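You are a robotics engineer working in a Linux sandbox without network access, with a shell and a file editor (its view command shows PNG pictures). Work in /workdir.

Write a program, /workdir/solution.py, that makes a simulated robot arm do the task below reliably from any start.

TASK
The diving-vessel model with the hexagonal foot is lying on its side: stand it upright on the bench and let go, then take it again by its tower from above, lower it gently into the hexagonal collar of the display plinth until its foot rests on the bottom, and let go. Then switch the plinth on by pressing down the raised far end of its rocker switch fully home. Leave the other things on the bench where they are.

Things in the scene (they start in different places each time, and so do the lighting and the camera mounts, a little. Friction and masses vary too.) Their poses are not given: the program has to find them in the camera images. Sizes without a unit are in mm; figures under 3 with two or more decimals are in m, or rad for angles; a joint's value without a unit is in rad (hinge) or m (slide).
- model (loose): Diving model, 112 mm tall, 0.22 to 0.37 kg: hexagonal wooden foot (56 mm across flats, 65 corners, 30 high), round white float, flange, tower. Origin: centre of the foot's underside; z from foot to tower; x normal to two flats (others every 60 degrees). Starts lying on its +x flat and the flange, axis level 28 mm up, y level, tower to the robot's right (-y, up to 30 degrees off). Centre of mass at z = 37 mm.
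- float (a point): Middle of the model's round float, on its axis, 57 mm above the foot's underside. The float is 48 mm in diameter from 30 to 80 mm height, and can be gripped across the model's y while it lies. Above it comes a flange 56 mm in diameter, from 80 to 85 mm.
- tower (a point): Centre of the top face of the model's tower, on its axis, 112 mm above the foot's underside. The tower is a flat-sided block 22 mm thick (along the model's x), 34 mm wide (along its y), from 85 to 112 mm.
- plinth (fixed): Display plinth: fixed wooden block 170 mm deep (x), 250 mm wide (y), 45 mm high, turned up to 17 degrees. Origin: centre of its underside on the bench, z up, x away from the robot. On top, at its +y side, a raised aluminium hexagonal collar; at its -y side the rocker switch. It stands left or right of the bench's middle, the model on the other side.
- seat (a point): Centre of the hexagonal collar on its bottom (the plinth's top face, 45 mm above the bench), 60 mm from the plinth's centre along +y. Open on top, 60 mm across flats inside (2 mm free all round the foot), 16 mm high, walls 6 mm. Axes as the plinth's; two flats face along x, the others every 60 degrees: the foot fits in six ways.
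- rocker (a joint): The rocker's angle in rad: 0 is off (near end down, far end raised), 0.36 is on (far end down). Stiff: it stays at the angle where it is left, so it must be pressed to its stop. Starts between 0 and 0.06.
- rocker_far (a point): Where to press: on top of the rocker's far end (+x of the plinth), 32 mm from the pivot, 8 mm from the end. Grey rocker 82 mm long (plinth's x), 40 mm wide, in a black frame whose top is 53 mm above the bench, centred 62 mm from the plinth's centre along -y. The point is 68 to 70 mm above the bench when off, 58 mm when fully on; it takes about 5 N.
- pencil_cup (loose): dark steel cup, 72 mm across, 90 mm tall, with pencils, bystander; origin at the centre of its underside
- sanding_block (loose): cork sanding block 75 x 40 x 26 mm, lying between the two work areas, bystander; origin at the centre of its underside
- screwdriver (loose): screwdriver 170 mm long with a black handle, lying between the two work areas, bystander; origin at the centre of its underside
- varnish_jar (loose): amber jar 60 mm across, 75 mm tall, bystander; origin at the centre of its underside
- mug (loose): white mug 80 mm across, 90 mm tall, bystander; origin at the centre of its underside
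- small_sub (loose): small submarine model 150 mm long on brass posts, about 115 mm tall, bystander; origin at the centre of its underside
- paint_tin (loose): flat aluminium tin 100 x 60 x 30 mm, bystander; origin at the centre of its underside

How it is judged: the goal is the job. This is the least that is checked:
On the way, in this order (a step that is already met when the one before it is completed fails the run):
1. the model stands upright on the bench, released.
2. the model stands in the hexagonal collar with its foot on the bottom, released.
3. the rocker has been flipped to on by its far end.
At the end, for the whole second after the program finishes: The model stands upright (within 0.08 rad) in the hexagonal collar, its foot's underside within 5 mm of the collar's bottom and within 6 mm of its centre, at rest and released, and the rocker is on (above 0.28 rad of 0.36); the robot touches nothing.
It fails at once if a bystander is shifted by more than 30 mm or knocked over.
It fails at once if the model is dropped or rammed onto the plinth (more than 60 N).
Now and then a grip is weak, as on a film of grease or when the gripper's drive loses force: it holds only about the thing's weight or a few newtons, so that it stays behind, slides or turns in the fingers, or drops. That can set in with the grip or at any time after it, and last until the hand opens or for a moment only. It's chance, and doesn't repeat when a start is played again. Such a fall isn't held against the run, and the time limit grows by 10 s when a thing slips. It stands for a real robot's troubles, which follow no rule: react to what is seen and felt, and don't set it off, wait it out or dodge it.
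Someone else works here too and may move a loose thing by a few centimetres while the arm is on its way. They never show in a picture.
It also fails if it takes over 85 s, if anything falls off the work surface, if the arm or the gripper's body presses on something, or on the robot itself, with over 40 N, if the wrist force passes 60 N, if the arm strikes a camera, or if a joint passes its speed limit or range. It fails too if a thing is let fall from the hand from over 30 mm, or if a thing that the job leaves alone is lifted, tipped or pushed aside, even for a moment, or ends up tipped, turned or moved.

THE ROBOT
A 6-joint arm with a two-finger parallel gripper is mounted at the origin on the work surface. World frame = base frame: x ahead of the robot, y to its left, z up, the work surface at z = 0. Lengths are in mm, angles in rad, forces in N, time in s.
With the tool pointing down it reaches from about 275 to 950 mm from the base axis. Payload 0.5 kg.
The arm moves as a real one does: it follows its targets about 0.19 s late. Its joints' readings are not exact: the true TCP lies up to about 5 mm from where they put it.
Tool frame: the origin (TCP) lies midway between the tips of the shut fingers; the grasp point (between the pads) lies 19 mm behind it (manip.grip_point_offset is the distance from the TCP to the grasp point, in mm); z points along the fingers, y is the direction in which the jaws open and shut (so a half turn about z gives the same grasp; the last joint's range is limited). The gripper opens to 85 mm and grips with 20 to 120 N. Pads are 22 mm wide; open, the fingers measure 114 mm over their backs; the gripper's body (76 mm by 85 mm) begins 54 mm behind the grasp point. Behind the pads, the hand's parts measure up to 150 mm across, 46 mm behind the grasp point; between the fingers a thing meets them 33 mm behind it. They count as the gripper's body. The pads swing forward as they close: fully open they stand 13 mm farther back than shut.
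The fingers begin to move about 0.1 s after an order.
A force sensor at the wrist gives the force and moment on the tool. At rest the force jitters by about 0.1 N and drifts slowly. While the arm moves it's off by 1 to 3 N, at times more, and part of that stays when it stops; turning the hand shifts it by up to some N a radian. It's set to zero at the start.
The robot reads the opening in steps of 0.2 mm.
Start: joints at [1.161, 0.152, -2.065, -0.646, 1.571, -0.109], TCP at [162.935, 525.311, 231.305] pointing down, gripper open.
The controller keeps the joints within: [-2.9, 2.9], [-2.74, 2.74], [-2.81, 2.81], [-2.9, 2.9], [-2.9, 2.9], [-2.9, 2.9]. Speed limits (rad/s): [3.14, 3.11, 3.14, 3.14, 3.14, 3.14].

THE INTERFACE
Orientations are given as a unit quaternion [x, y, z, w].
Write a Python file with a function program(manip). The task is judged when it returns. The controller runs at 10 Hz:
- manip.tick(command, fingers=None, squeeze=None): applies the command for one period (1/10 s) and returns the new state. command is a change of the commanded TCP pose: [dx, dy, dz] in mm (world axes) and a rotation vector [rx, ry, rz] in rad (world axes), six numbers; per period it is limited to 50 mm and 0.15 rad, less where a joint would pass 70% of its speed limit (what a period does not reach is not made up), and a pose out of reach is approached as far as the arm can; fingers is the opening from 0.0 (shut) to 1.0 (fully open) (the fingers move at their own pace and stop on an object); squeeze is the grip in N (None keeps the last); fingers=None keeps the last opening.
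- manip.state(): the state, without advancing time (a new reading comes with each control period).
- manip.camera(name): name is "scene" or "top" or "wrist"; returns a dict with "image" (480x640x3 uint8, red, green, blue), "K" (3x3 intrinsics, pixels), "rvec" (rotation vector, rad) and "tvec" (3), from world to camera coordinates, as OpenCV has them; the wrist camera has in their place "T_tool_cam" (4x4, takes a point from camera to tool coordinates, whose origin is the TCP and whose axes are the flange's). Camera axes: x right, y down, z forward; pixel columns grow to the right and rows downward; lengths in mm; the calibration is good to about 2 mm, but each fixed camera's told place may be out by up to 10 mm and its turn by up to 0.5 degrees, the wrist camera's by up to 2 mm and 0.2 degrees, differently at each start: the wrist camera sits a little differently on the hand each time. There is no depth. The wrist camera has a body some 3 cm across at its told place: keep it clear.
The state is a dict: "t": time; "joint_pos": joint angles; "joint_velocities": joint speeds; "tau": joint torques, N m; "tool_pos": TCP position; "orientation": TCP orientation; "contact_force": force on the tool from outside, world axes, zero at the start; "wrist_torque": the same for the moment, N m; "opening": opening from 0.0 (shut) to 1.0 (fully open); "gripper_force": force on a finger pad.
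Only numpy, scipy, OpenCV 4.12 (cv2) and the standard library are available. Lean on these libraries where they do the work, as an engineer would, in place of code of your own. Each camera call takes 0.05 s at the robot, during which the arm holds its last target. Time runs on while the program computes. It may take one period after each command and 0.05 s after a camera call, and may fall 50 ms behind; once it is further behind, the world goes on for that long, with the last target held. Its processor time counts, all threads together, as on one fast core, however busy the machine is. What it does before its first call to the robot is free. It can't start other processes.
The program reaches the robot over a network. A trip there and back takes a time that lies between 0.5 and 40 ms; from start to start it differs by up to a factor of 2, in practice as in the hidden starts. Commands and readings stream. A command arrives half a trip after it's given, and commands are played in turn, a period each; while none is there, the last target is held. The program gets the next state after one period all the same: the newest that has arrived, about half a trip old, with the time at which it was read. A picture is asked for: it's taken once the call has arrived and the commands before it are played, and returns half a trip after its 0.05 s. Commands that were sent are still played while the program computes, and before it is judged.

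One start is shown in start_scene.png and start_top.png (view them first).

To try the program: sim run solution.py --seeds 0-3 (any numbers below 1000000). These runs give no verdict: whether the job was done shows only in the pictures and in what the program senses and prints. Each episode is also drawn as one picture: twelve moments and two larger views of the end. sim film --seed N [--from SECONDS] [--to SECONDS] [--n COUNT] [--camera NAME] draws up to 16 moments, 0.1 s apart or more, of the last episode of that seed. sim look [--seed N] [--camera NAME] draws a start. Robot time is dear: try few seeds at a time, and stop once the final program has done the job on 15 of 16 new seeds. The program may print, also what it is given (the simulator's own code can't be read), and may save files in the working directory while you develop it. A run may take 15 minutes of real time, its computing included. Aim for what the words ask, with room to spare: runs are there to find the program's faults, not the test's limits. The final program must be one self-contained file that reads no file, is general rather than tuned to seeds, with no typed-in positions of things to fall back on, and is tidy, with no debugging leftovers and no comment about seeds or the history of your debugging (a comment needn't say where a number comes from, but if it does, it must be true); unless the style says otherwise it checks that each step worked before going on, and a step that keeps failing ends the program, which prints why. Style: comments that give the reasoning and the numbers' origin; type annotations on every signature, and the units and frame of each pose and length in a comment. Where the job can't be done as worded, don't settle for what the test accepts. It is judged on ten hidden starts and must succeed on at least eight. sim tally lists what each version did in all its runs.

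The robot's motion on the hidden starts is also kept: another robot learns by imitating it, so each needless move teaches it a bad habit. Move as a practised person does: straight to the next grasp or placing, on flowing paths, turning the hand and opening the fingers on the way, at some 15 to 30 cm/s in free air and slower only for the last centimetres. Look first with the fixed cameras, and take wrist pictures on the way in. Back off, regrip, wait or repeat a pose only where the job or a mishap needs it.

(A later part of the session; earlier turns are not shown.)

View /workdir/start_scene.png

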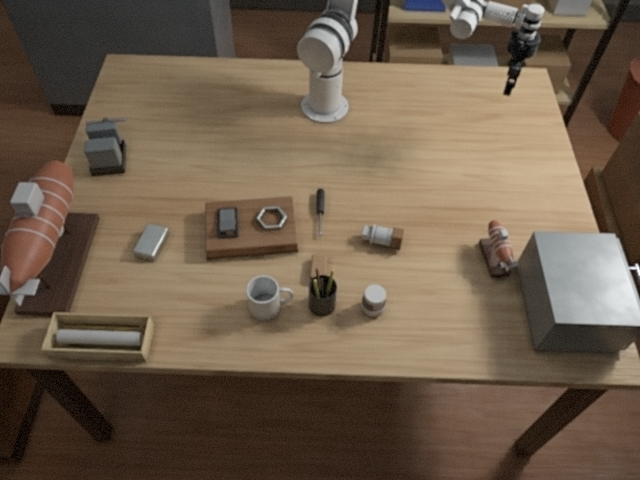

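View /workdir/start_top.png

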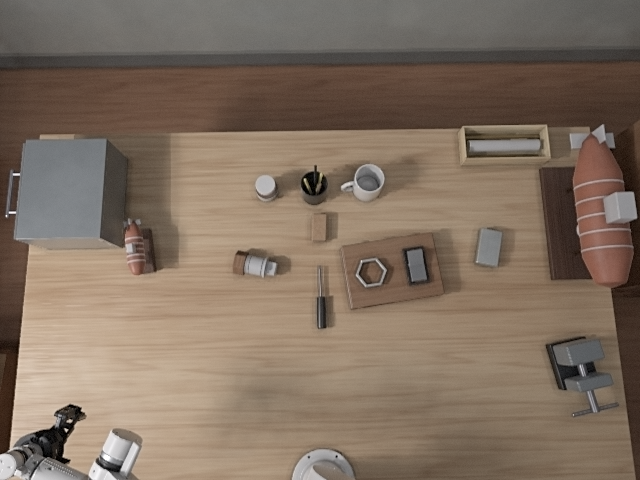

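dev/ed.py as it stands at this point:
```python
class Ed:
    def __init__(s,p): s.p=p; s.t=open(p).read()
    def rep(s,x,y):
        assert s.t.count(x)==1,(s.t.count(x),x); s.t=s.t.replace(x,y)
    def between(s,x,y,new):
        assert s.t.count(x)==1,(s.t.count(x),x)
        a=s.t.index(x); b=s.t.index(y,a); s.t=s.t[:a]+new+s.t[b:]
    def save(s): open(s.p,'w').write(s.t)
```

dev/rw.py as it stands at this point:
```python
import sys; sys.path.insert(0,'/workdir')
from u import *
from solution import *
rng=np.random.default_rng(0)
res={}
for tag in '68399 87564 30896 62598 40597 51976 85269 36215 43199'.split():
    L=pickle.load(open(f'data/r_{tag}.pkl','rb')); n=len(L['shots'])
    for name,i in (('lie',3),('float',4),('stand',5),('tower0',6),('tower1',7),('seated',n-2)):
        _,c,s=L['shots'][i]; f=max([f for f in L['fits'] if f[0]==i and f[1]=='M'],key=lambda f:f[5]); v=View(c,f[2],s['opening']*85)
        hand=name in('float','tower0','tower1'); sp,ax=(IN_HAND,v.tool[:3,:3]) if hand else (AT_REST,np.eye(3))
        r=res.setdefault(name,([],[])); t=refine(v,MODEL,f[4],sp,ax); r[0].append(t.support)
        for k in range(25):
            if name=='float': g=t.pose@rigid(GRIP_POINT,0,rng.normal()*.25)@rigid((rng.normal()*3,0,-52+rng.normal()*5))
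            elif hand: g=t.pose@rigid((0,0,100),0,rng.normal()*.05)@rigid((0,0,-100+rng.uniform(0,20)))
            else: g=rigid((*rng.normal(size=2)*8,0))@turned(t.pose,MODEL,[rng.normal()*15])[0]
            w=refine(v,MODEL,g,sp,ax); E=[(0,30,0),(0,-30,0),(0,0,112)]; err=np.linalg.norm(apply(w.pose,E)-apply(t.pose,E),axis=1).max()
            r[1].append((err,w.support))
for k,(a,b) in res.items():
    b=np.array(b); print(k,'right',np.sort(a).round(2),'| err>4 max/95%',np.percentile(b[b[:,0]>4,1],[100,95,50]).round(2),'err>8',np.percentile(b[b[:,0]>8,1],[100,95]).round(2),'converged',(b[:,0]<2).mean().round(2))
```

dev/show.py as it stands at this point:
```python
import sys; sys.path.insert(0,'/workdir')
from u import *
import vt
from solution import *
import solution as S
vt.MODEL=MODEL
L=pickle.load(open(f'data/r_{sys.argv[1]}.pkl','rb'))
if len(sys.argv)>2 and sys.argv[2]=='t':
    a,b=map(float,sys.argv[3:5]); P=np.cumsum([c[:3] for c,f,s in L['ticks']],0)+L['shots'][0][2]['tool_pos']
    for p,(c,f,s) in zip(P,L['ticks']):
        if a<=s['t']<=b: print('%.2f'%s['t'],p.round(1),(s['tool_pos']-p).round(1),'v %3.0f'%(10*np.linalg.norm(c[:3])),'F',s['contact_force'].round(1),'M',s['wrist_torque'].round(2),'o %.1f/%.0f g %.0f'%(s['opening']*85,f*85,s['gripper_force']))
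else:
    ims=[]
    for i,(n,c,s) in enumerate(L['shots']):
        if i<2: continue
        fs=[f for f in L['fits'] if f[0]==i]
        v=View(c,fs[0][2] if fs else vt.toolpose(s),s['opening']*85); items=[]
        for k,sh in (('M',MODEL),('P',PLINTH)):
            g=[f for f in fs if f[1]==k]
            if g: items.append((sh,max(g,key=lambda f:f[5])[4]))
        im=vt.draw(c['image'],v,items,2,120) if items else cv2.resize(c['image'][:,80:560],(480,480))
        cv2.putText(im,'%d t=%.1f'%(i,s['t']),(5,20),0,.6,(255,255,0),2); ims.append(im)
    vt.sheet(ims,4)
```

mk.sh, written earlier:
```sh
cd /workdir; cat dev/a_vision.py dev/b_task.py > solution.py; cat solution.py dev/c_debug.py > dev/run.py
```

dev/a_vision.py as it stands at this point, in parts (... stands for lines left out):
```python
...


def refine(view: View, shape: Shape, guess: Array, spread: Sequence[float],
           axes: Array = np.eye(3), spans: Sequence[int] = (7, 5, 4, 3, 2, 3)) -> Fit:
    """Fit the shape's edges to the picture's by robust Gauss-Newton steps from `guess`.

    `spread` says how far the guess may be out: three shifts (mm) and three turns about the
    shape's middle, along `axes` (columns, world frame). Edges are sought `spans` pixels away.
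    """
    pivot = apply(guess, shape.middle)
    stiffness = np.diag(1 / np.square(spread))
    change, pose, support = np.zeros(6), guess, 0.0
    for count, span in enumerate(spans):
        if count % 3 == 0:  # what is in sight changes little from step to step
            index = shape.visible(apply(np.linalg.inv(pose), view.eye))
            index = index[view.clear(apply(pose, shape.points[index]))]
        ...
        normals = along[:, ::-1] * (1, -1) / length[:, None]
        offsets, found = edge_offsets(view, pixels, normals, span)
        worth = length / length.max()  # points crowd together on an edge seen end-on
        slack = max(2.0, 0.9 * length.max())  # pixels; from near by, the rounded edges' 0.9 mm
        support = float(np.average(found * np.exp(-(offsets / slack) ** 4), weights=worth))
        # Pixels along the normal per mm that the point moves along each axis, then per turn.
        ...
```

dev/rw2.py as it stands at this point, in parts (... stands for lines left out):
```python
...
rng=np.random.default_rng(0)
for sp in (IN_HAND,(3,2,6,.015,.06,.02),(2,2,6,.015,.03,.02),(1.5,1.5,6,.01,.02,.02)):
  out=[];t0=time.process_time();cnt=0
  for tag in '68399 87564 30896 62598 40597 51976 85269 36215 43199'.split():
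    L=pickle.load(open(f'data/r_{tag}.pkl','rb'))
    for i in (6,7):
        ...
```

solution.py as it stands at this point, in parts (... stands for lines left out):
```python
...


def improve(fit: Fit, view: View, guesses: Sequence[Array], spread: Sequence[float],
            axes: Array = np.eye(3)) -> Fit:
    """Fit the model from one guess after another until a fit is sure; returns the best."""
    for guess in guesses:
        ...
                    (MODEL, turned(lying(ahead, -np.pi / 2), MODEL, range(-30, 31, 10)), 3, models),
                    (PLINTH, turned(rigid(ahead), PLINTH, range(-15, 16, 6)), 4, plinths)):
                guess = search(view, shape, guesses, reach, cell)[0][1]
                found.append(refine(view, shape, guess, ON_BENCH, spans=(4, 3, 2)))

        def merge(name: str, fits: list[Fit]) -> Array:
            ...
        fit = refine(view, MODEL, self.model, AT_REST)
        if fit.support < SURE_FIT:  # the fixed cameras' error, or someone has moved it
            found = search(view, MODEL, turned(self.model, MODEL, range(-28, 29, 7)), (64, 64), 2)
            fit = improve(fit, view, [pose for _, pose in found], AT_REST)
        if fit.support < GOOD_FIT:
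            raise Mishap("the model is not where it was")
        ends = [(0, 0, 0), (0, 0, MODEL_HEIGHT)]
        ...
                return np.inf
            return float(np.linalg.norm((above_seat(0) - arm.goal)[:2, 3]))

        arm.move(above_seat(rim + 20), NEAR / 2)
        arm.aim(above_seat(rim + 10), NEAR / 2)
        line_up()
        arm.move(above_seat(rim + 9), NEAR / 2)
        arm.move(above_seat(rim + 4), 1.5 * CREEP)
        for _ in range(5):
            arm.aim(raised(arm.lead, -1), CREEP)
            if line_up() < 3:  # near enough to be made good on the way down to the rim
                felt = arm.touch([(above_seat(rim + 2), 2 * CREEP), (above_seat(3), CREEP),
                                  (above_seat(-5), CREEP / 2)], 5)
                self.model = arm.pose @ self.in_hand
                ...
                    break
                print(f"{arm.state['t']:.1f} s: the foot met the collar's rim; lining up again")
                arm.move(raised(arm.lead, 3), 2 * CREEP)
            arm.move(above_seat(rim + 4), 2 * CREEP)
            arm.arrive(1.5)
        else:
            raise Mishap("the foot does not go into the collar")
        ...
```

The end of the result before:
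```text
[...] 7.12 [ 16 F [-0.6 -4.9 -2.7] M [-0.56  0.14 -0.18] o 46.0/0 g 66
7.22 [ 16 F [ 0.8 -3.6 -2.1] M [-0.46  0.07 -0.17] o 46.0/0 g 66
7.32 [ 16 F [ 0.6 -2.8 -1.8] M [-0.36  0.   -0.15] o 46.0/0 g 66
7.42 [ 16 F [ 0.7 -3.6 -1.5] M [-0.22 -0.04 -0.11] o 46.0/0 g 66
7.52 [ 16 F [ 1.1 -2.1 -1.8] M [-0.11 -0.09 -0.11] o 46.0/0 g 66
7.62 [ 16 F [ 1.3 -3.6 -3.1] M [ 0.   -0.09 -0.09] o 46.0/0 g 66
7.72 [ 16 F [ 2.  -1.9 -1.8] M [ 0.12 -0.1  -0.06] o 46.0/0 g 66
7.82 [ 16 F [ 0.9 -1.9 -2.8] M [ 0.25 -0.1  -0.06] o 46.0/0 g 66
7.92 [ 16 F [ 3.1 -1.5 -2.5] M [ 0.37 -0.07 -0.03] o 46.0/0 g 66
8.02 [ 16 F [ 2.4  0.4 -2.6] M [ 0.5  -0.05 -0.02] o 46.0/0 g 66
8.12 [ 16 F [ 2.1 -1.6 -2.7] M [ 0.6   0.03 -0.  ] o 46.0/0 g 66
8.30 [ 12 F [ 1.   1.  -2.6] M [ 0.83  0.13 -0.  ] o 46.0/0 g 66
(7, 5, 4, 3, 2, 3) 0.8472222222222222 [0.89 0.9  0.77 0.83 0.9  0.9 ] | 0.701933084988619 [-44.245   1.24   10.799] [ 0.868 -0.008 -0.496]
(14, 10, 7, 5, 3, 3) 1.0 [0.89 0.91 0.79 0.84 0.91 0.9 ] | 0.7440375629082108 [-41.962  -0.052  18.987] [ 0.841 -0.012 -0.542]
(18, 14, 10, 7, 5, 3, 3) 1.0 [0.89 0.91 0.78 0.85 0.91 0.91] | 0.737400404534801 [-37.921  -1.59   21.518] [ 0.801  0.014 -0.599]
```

```bash
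cd /workdir/dev; python3 - <<'E'
from ed import Ed
e=Ed('a_vision.py')
e.rep("""           axes: Array = np.eye(3), spans: Sequence[int] = (7, 5, 4, 3, 2, 3)) -> Fit:""","""           axes: Array = np.eye(3)) -> Fit:""")
e.rep(" Edges are sought `spans` pixels away.","")
e.rep("""    for count, span in enumerate(spans):
""","""    scale = view.intrinsics[0, 0] / np.linalg.norm(pivot - view.eye)  # pixels a mm
    for count, reach in enumerate((4.8, 3.4, 2.4, 1.6, 1.0, 1.0)):  # mm to seek the edges within
        span = max(3, round(reach * scale))
""")
e.rep("max(2.0, 0.9 * length.max())","max(2.0, 0.9 * scale)")
e.save()
e=Ed('b_task.py')
e.rep(", spans=(4, 3, 2)","")
e.rep("""            fit = improve(fit, view, [pose for _, pose in found], AT_REST)
""","""            guesses = [pose for _, pose in found]
            fit = improve(fit, view, rolls(guesses[0]) + guesses[1:], AT_REST)
""")
e.between("        arm.move(above_seat(rim + 20), NEAR / 2)","        for _ in range(5):",'''        # A joint that starts or turns back sticks for a few mrad, so the sideways corrections are
        # made early, and the last centimetre above the rim is straight down.
        arm.move(above_seat(rim + 26), NEAR / 2)
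        arm.aim(above_seat(rim + 23), NEAR / 2)
        line_up()
        arm.move(above_seat(rim + 20), NEAR)
        arm.move(above_seat(rim + 11), 3 * CREEP)
        arm.move(above_seat(rim + 8), CREEP)
''')
e.rep("(above_seat(rim + 2), 2 * CREEP)","(above_seat(rim + 5), 2 * CREEP)")
e.rep("""            arm.move(above_seat(rim + 4), 2 * CREEP)
            arm.arrive(1.5)""","""            arm.move(above_seat(rim + 10), 2 * CREEP)
            arm.arrive(2)""")
e.save()
E
cd ..; sh dev/mk.sh; python3 dev/rw2.py 2>&1 | head -1; sed -i "s/'68399 87564 30896 62598 40597 51976 85269 36215 43199'/'87564 30896 51976 85269 36215'/" dev/rw.py; python3 dev/rw.py
t(){ (cat dev/run.py dev/hook.py; echo "_HOOK=_CASES['$1']") > dev/t_$1.py; sim run dev/t_$1.py --seeds $2 | grep -v '^[0-9]* run'; }; t slide 10; t swing 11; t rot1 12; t bench 13
```

```text
(3, 2, 6, 0.015, 0.06, 0.02) [[0.0, 0.0, 0.2], [0.2, 0.2, 0.5], [4.7, 2.1, 1.5]] 0.012555592777777779
lie right [0.84 0.84 0.85 0.87 0.89] | err>4 max/95% [0.66 0.56 0.35] err>8 [0.56 0.54] converged 0.15
float right [0.74 0.8  0.83 0.84 0.84] | err>4 max/95% [0.75 0.73 0.42] err>8 [0.7 0.6] converged 0.28
stand right [0.82 0.86 0.89 0.89 0.91] | err>4 max/95% [0.84 0.43 0.26] err>8 [0.45 0.37] converged 0.25
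tower0 right [0.73 0.79 0.8  0.81 0.81] | err>4 max/95% [0.73 0.7  0.58] err>8 [0.66 0.64] converged 0.26
tower1 right [0.74 0.79 0.8  0.81 0.83] | err>4 max/95% [0.75 0.65 0.56] err>8 [0.65 0.63] converged 0.32
seated right [0.72 0.77 0.79 0.79 0.8 ] | err>4 max/95% [0.68 0.61 0.39] err>8 [0.59 0.53] converged 0.06
seed 10: ran (30.5 s, 0.17 s of it while the program computed)
  peaks (forces smoothed over 0.04 s; joint_speed as a share of its limit): {'wrist_N': 24.34, 'joint_speed': 0.37}
  printed:
    tag 44291
      4.1 sight_model [ 555.5 -254.    24.9] tilt 88.6 moved 7.5 n=1 sup 0.85
      4.6 sight_model [ 555.6 -255.    25. ] tilt 88.6 moved 1.1 n=1 sup 0.82
      6.3 grip 46.2 gf 62 F [-1.8 -0.5 11.5]
      8.3 sight_held [-45.9  -1.   11.5] [ 0.88  -0.004 -0.474] n=1 sup 0.90
     10.2 touch True [ 553.8 -212.2   38.6] above goal 7.7 F [-3.6  2.2  9.7]
     12.2 sight_model [ 557.5 -197.9   45.9] tilt 1.0 moved 3.8 n=1 sup 0.86
     13.6 grip 32.7 gf 60 F [ 1.  -0.   1.7]
       RIG at 14.9 [569. -96. 182.]
    15.3 s: the model slipped out of the grip
     16.8 find_model [576.6 -24.8  47.8] tilt 2.8 n=22 sup 0.83
     17.6 sight_model [576.9 -25.4  47.3] tilt 2.8 moved 1.2 n=1 sup 0.86
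     19.0 grip 33.0 gf 59 F [-2.8 -0.1  7.5]
     21.2 sight_held [ 3.5  1.4 92.7] [-0.044 -0.024 -0.999] n=6 sup 0.74
     21.2 sight_plinth [612.3 269.2  41. ] tilt 0.6 yaw -11.8 n=2 sup 0.93
     21.9 sight_held [ 3.8  1.6 93.2] [-0.05  -0.03  -0.998] n=6 sup 0.73
     21.9 sight_plinth [611.7 267.7  39.8] tilt 0.3 yaw -12.0 n=2 sup 0.94
     24.5 touch True [611.7 266.  132.3] above goal 4.2 F [-2.7 -0.8  8. ]
     25.5 sight_model [612.8 267.8  91.5] tilt 0.3 moved 1.0 n=1 sup 0.81
     28.1 touch True [618.4 140.8  54.6] above goal 10.5 F [-8.6 -5.4 21.3]
    done: the model is in the collar and the rocker is on
seed 10 drawn, picture: /workdir/pics/film_31_10.png
seed 11: ran (34.8 s)
  peaks (forces smoothed over 0.04 s; joint_speed as a share of its limit): {'wrist_N': 24.03, 'joint_speed': 0.36}
  printed:
    tag 85472
      3.7 sight_model [ 487.1 -184.1   25.5] tilt 90.0 moved 13.7 n=2 sup 0.80
      4.4 sight_model [ 487.  -181.4   24.7] tilt 90.3 moved 3.0 n=1 sup 0.85
      6.2 grip 46.2 gf 61 F [-2.7 -0.2  6.1]
       RIG at 7.2 [ 488. -177.   52.]
    7.6 s: the model slipped out of the grip
      9.3 find_model [ 469.3 -210.9   36.4] tilt 89.5 n=22 sup 0.74
     10.4 sight_model [ 472.1 -208.4   26.4] tilt 89.8 moved 11.0 n=1 sup 0.91
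     11.0 sight_model [ 472.3 -207.7   25.5] tilt 90.2 moved 1.5 n=1 sup 0.85
     12.8 grip 46.2 gf 60 F [-4.9 -0.2  9.4]
     14.6 sight_held [-44.3   0.5  10.7] [ 0.87   0.004 -0.493] n=1 sup 0.88
     16.5 touch True [ 468.8 -212.7   36.8] above goal 8.0 F [-6.6  8.4 17.8]
     18.5 sight_model [ 475.6 -197.9   46.7] tilt 0.6 moved 5.0 n=1 sup 0.86
     19.9 grip 32.7 gf 64 F [-2.1  3.   9.6]
    20.2 s: the grip is weak; gripping again
     20.7 sight_model [ 473.9 -196.9   46.4] tilt 0.2 moved 2.4 n=1 sup 0.82
     21.3 grip 32.7 gf 60 F [3.1 2.7 7.4]
     24.2 sight_held [ 1.5  2.6 89.2] [-0.006 -0.014 -1.   ] n=1 sup 0.79
     24.2 sight_plinth [572.6 285.8  42.5] tilt 0.7 yaw -15.7 n=2 sup 0.80
     24.9 sight_held [ 0.8  2.7 91.7] [-0.004 -0.019 -1.   ] n=1 sup 0.79
     24.9 sight_plinth [572.3 281.5  39.8] tilt 0.3 yaw -16.3 n=2 sup 0.94
     26.1 sight_held [ 0.9  2.7 91.5] [-0.004 -0.019 -1.   ] n=1 sup 0.80
     26.1 sight_plinth [572.2 281.2  39.8] tilt 0.2 yaw -16.3 n=2 sup 0.95
     28.6 touch True [573.4 282.9 131.1] above goal 4.7 F [-4.4  1.6  4.7]
     29.7 sight_model [572.4 282.1  93.2] tilt 0.8 moved 1.9 n=1 sup 0.77
     32.4 touch True [570.  154.3  55. ] above goal 10.3 F [-8.3 -4.6 21.4]
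    done: the model is in the collar and the rocker is on
seed 11 drawn, picture: /workdir/pics/film_32_11.png
seed 12: ran (25.42 s, 0.19 s of it while the program computed)
  peaks (forces smoothed over 0.04 s; joint_speed as a share of its limit): {'wrist_N': 30.35, 'joint_speed': 0.35}
  printed:
    tag 34807
      3.8 sight_model [543.9 195.8  25.9] tilt 89.6 moved 5.1 n=1 sup 0.87
      4.3 sight_model [543.8 195.3  25.5] tilt 89.6 moved 0.7 n=1 sup 0.85
      6.1 grip 46.2 gf 61 F [0.2 0.2 1.9]
       RIG at 8.1 [547. 187.  65.]
      8.2 sight_held [-43.7  -0.4  10.7] [ 0.869  0.003 -0.495] n=15 sup 0.72
      8.6 touch True [552.2 186.1  69.7] above goal 41.5 F [-8.9 -1.9 21.1]
    10.5 s: the model is not where it was
     11.6 find_model [542.7 213.5  48.8] tilt 0.7 n=22 sup 0.84
     12.2 sight_model [542.4 213.7  48.2] tilt 0.9 moved 0.8 n=1 sup 0.85
     13.6 grip 32.7 gf 63 F [-0.2  0.8  2.3]
     15.9 sight_held [ 1.3  0.  91.6] [-0.005  0.001 -1.   ] n=1 sup 0.77
     15.9 sight_plinth [ 534.3 -140.9   42.4] tilt 0.7 yaw -11.5 n=2 sup 0.99
     16.6 sight_held [ 1.3 -0.  91.3] [-0.004  0.001 -1.   ] n=1 sup 0.76
     16.6 sight_plinth [ 534.7 -139.5   41.9] tilt 0.5 yaw -11.2 n=2 sup 0.96
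     19.1 touch True [ 537.2 -140.8  133.7] above goal 5.4 F [-10.1   4.8  20.4]
     20.2 sight_model [ 536.2 -141.    93.8] tilt 1.1 moved 1.2 n=12 sup 0.76
     23.0 touch True [ 541.2 -265.5   54.7] above goal 8.3 F [-10.1   4.   28.1]
    done: the model is in the collar and the rocker is on
seed 12 drawn, picture: /workdir/pics/film_33_12.png
seed 13: ran (43.58 s, 0.25 s of it while the program computed)
  peaks (forces smoothed over 0.04 s; joint_speed as a share of its limit): {'wrist_N': 20.52, 'joint_speed': 0.43}; upsets: ['model was moved 32 mm at 2.6 s']
  printed:
    tag 92043
      4.0 sight_model [ 496.9 -242.6   24.8] tilt 89.5 moved 41.0 n=2 sup 0.88
      4.7 sight_model [ 496.6 -243.    25.1] tilt 89.8 moved 0.7 n=1 sup 0.86
      6.5 grip 46.2 gf 61 F [-1.6 -1.8 17.6]
      8.4 sight_held [-45.    0.5  11.4] [ 0.867  0.009 -0.497] n=1 sup 0.78
     10.2 touch True [ 496.3 -213.3   39.3] above goal 9.7 F [-3.   7.3 11. ]
     12.2 sight_model [ 497.8 -199.7   48.5] tilt 0.4 moved 2.5 n=1 sup 0.86
     13.7 grip 32.5 gf 62 F [0.8 1.6 8.3]
    13.9 s: the grip is weak; gripping again
     14.4 sight_model [ 498.1 -199.3   48. ] tilt 0.3 moved 0.7 n=1 sup 0.77
     15.0 grip 32.7 gf 64 F [ 4.1 -0.2  5.1]
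       RIG at 16.1 [ 508. -144.  170.]
    16.7 s: the model slipped out of the grip
     18.3 find_model [617.4 -59.7  23.3] tilt 90.7 n=22 sup 0.88
     20.7 sight_model [615.9 -61.7  22.2] tilt 90.3 moved 2.8 n=1 sup 0.86
     21.3 sight_model [616.3 -62.2  22.7] tilt 90.2 moved 1.0 n=1 sup 0.85
     23.1 grip 46.2 gf 62 F [ 1.5  5.1 12.1]
     25.6 sight_held [-45.1   0.7  11.2] [ 0.859  0.005 -0.512] n=1 sup 0.76
     27.9 touch True [ 529.3 -188.1   41.5] above goal 12.0 F [-8.9 -1.2 14. ]
     30.1 sight_model [ 523.6 -199.8   48.2] tilt 1.2 moved 2.8 n=1 sup 0.82
     31.5 grip 32.7 gf 64 F [-1.8 -1.1  4.6]
     34.4 sight_held [ 1.4  1.4 91. ] [-0.013  0.002 -1.   ] n=1 sup 0.78
     34.4 sight_plinth [586.6 280.1  41.8] tilt 0.5 yaw -0.8 n=2 sup 0.98
     35.1 sight_held [ 1.7  1.3 90.8] [-0.017  0.004 -1.   ] n=1 sup 0.79
     35.1 sight_plinth [586.2 280.2  40.9] tilt 0.8 yaw -0.9 n=2 sup 0.96
     37.5 touch True [585.5 278.4 132.5] above goal 5.8 F [-3.9 -5.3  9.2]
     38.6 sight_model [587.4 279.8  93.3] tilt 0.3 moved 1.3 n=1 sup 0.85
     41.2 touch True [617.  156.8  54.6] above goal 10.5 F [-6.4 -4.8 17.6]
    done: the model is in the collar and the rocker is on
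seed 13 drawn, picture: /workdir/pics/film_34_13.png
```

View /workdir/pics/film_31_10.png

View /workdir/pics/film_34_13.png

```bash
cd /workdir; python3 dev/show.py 34807 t 7.9 10.6;  python3 dev/show.py 34807; cp pics/a.png pics/b.png; python3 dev/show.py 85472
```

View /workdir/pics/b.png

View /workdir/pics/a.png

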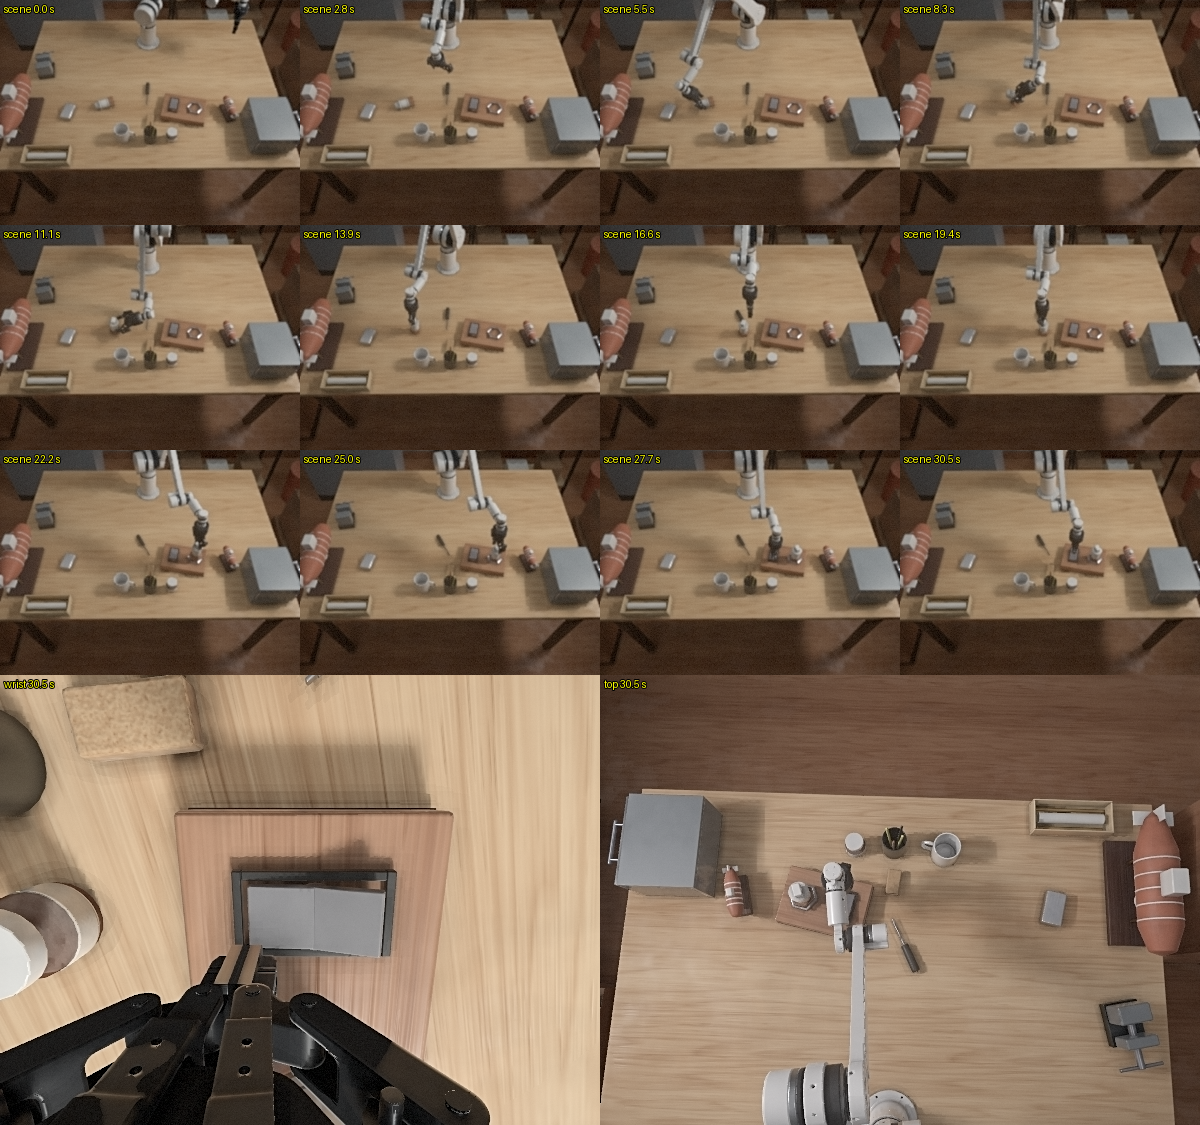

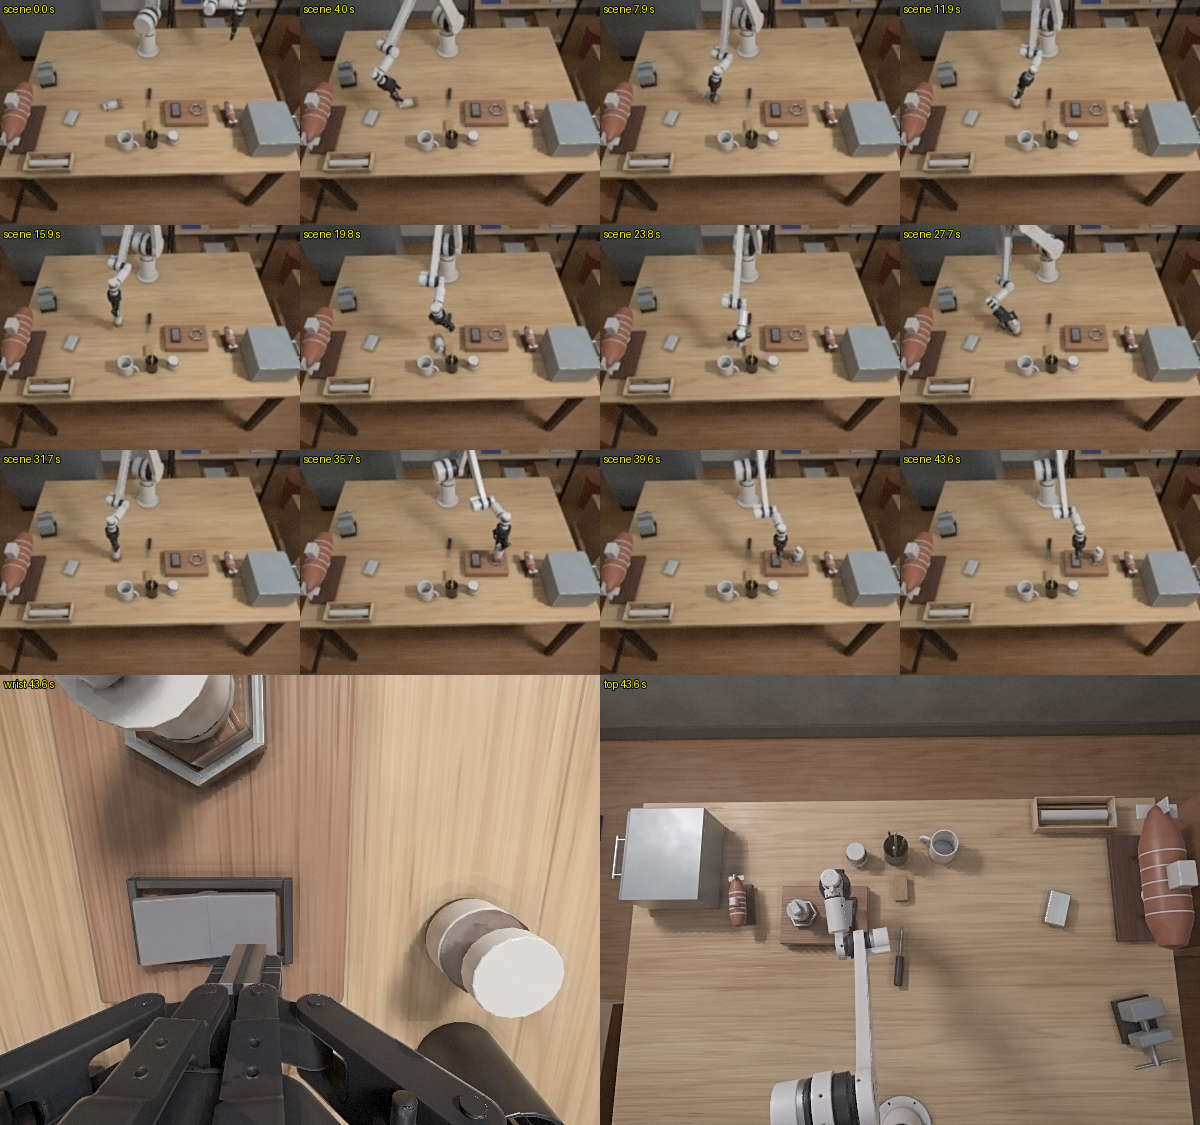

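```text
7.94 [548.2 187.2  62.4] [-1.4  2.1  0.6] v  15 F [ 1.2  0.8 -1.8] M [0.52 0.1  0.01] o 46.2/0 g 62
8.04 [548.3 186.   63.4] [-1.3  2.   0.7] v  15 F [ 0.4  1.  -3. ] M [ 0.61  0.15 -0.01] o 46.2/0 g 62
8.22 [548.4 185.   63.8] [-1.6  2.   1. ] v  11 F [ 0.6  2.4 -3.5] M [ 0.78  0.26 -0.03] o 46.2/62 g 62
8.32 [548.4 184.2  63.2] [0.2 2.1 3.9] v   9 F [ 0.8 -0.3 -0.4] M [ 0.46  0.18 -0.03] o 55.7/62 g 0
8.42 [548.2 183.8  61.6] [1.9 2.5 7.1] v  17 F [1.  0.6 0.4] M [ 0.48  0.2  -0.03] o 61.9/0 g 0
8.52 [547.2 182.6  58.8] [ 3.9  3.4 10. ] v  32 F [-3.9 -1.5 11. ] M [-0.9   0.34 -0.65] o 53.5/0 g 63
8.62 [551.1 186.   68.8] [1.1 0.1 0.9] v 112 F [-8.9 -1.9 21.1] M [-2.46  0.23 -1.35] o 53.3/0 g 61
8.72 [551.1 186.   68.8] [1.  0.4 0.9] v   0 F [-5.4 -4.2 19.4] M [-2.47  0.03 -1.06] o 53.3/85 g 61
8.82 [551.1 186.   68.8] [-1.7  2.3 -0.6] v   0 F [1.2 1.1 0.8] M [ 0.47  0.2  -0.02] o 62.6/85 g 0
8.92 [551.1 186.   68.8] [-2.2  2.3 -0.3] v   0 F [0.4 0.2 0. ] M [ 0.5   0.21 -0.03] o 76.3/85 g 0
9.02 [550.9 186.6  69.9] [-1.3  1.1 -1.2] v  12 F [1.3 0.5 0.2] M [ 0.5   0.2  -0.03] o 84.9/85 g 0
9.12 [550.2 188.5  73. ] [-0.2 -1.2 -4. ] v  37 F [ 1.2  0.2 -0. ] M [ 0.5   0.2  -0.02] o 84.9/85 g 0
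9.22 [549.2 191.6  78.3] [ 1.  -4.1 -7.9] v  62 F [ 0.9  0.2 -0.1] M [ 0.52  0.21 -0.04] o 84.9/85 g 0
9.32 [547.8 195.9  85.7] [  2.5  -8.2 -12. ] v  87 F [ 1.2  0.1 -0.3] M [ 0.51  0.2  -0.04] o 84.9/85 g 0
9.42 [546.4 200.1  94. ] [  3.5 -10.3 -14.9] v  94 F [ 0.1  0.1 -0.1] M [ 0.49  0.21 -0.03] o 84.9/85 g 0
9.52 [545.5 202.7 102. ] [  3.2  -8.3 -15.7] v  85 F [ 1.7  0.5 -0.5] M [ 0.5   0.22 -0.04] o 84.9/85 g 0
9.62 [545.1 203.8 109.7] [  2.6  -4.5 -15.3] v  78 F [ 2.1  0.5 -0.2] M [ 0.51  0.22 -0.04] o 84.9/85 g 0
9.72 [545.2 203.4 117.1] [  2.3   1.6 -13.8] v  74 F [ 1.9  0.4 -0.8] M [ 0.51  0.21 -0.02] o 84.9/85 g 0
9.82 [545.5 202.2 124.3] [  1.5   5.9 -12.9] v  73 F [ 1.   1.  -0.3] M [ 0.46  0.21 -0.01] o 84.9/85 g 0
9.92 [545.9 200.9 131.6] [  0.6   6.9 -13.1] v  73 F [-0.3 -0.  -0.3] M [ 0.42  0.19 -0.02] o 84.9/85 g 0
10.02 [546.3 199.7 138.8] [  0.3   6.9 -13. ] v  73 F [-0.1  0.1  1.4] M [ 0.34  0.17 -0.  ] o 84.9/85 g 0
10.12 [546.6 198.5 146. ] [  0.4   6.8 -12.8] v  73 F [ 1.6  0.2 -0.7] M [ 0.29  0.16 -0.01] o 84.9/85 g 0
10.22 [547.  197.3 153.3] [  0.5   6.8 -12.6] v  73 F [ 1.1  0.  -1.3] M [0.21 0.14 0.01] o 84.9/85 g 0
10.32 [547.3 196.3 157.7] [ 0.8  6.7 -9.5] v  46 F [ 3.2  0.1 -0.6] M [ 0.16  0.14 -0.  ] o 84.9/62 g 0
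10.50 [547.6 195.7 157.8] [2.8 4.6 2.6] v   7 F [0.5 0.5 0.5] M [0.02 0.07 0.01] o 64.8/62 g 0
10.60 [547.6 195.7 157.8] [2.7 4.8 4.4] v   0 F [0.5 0.8 0.3] M [0.01 0.08 0.04] o 61.9/62 g 0
```

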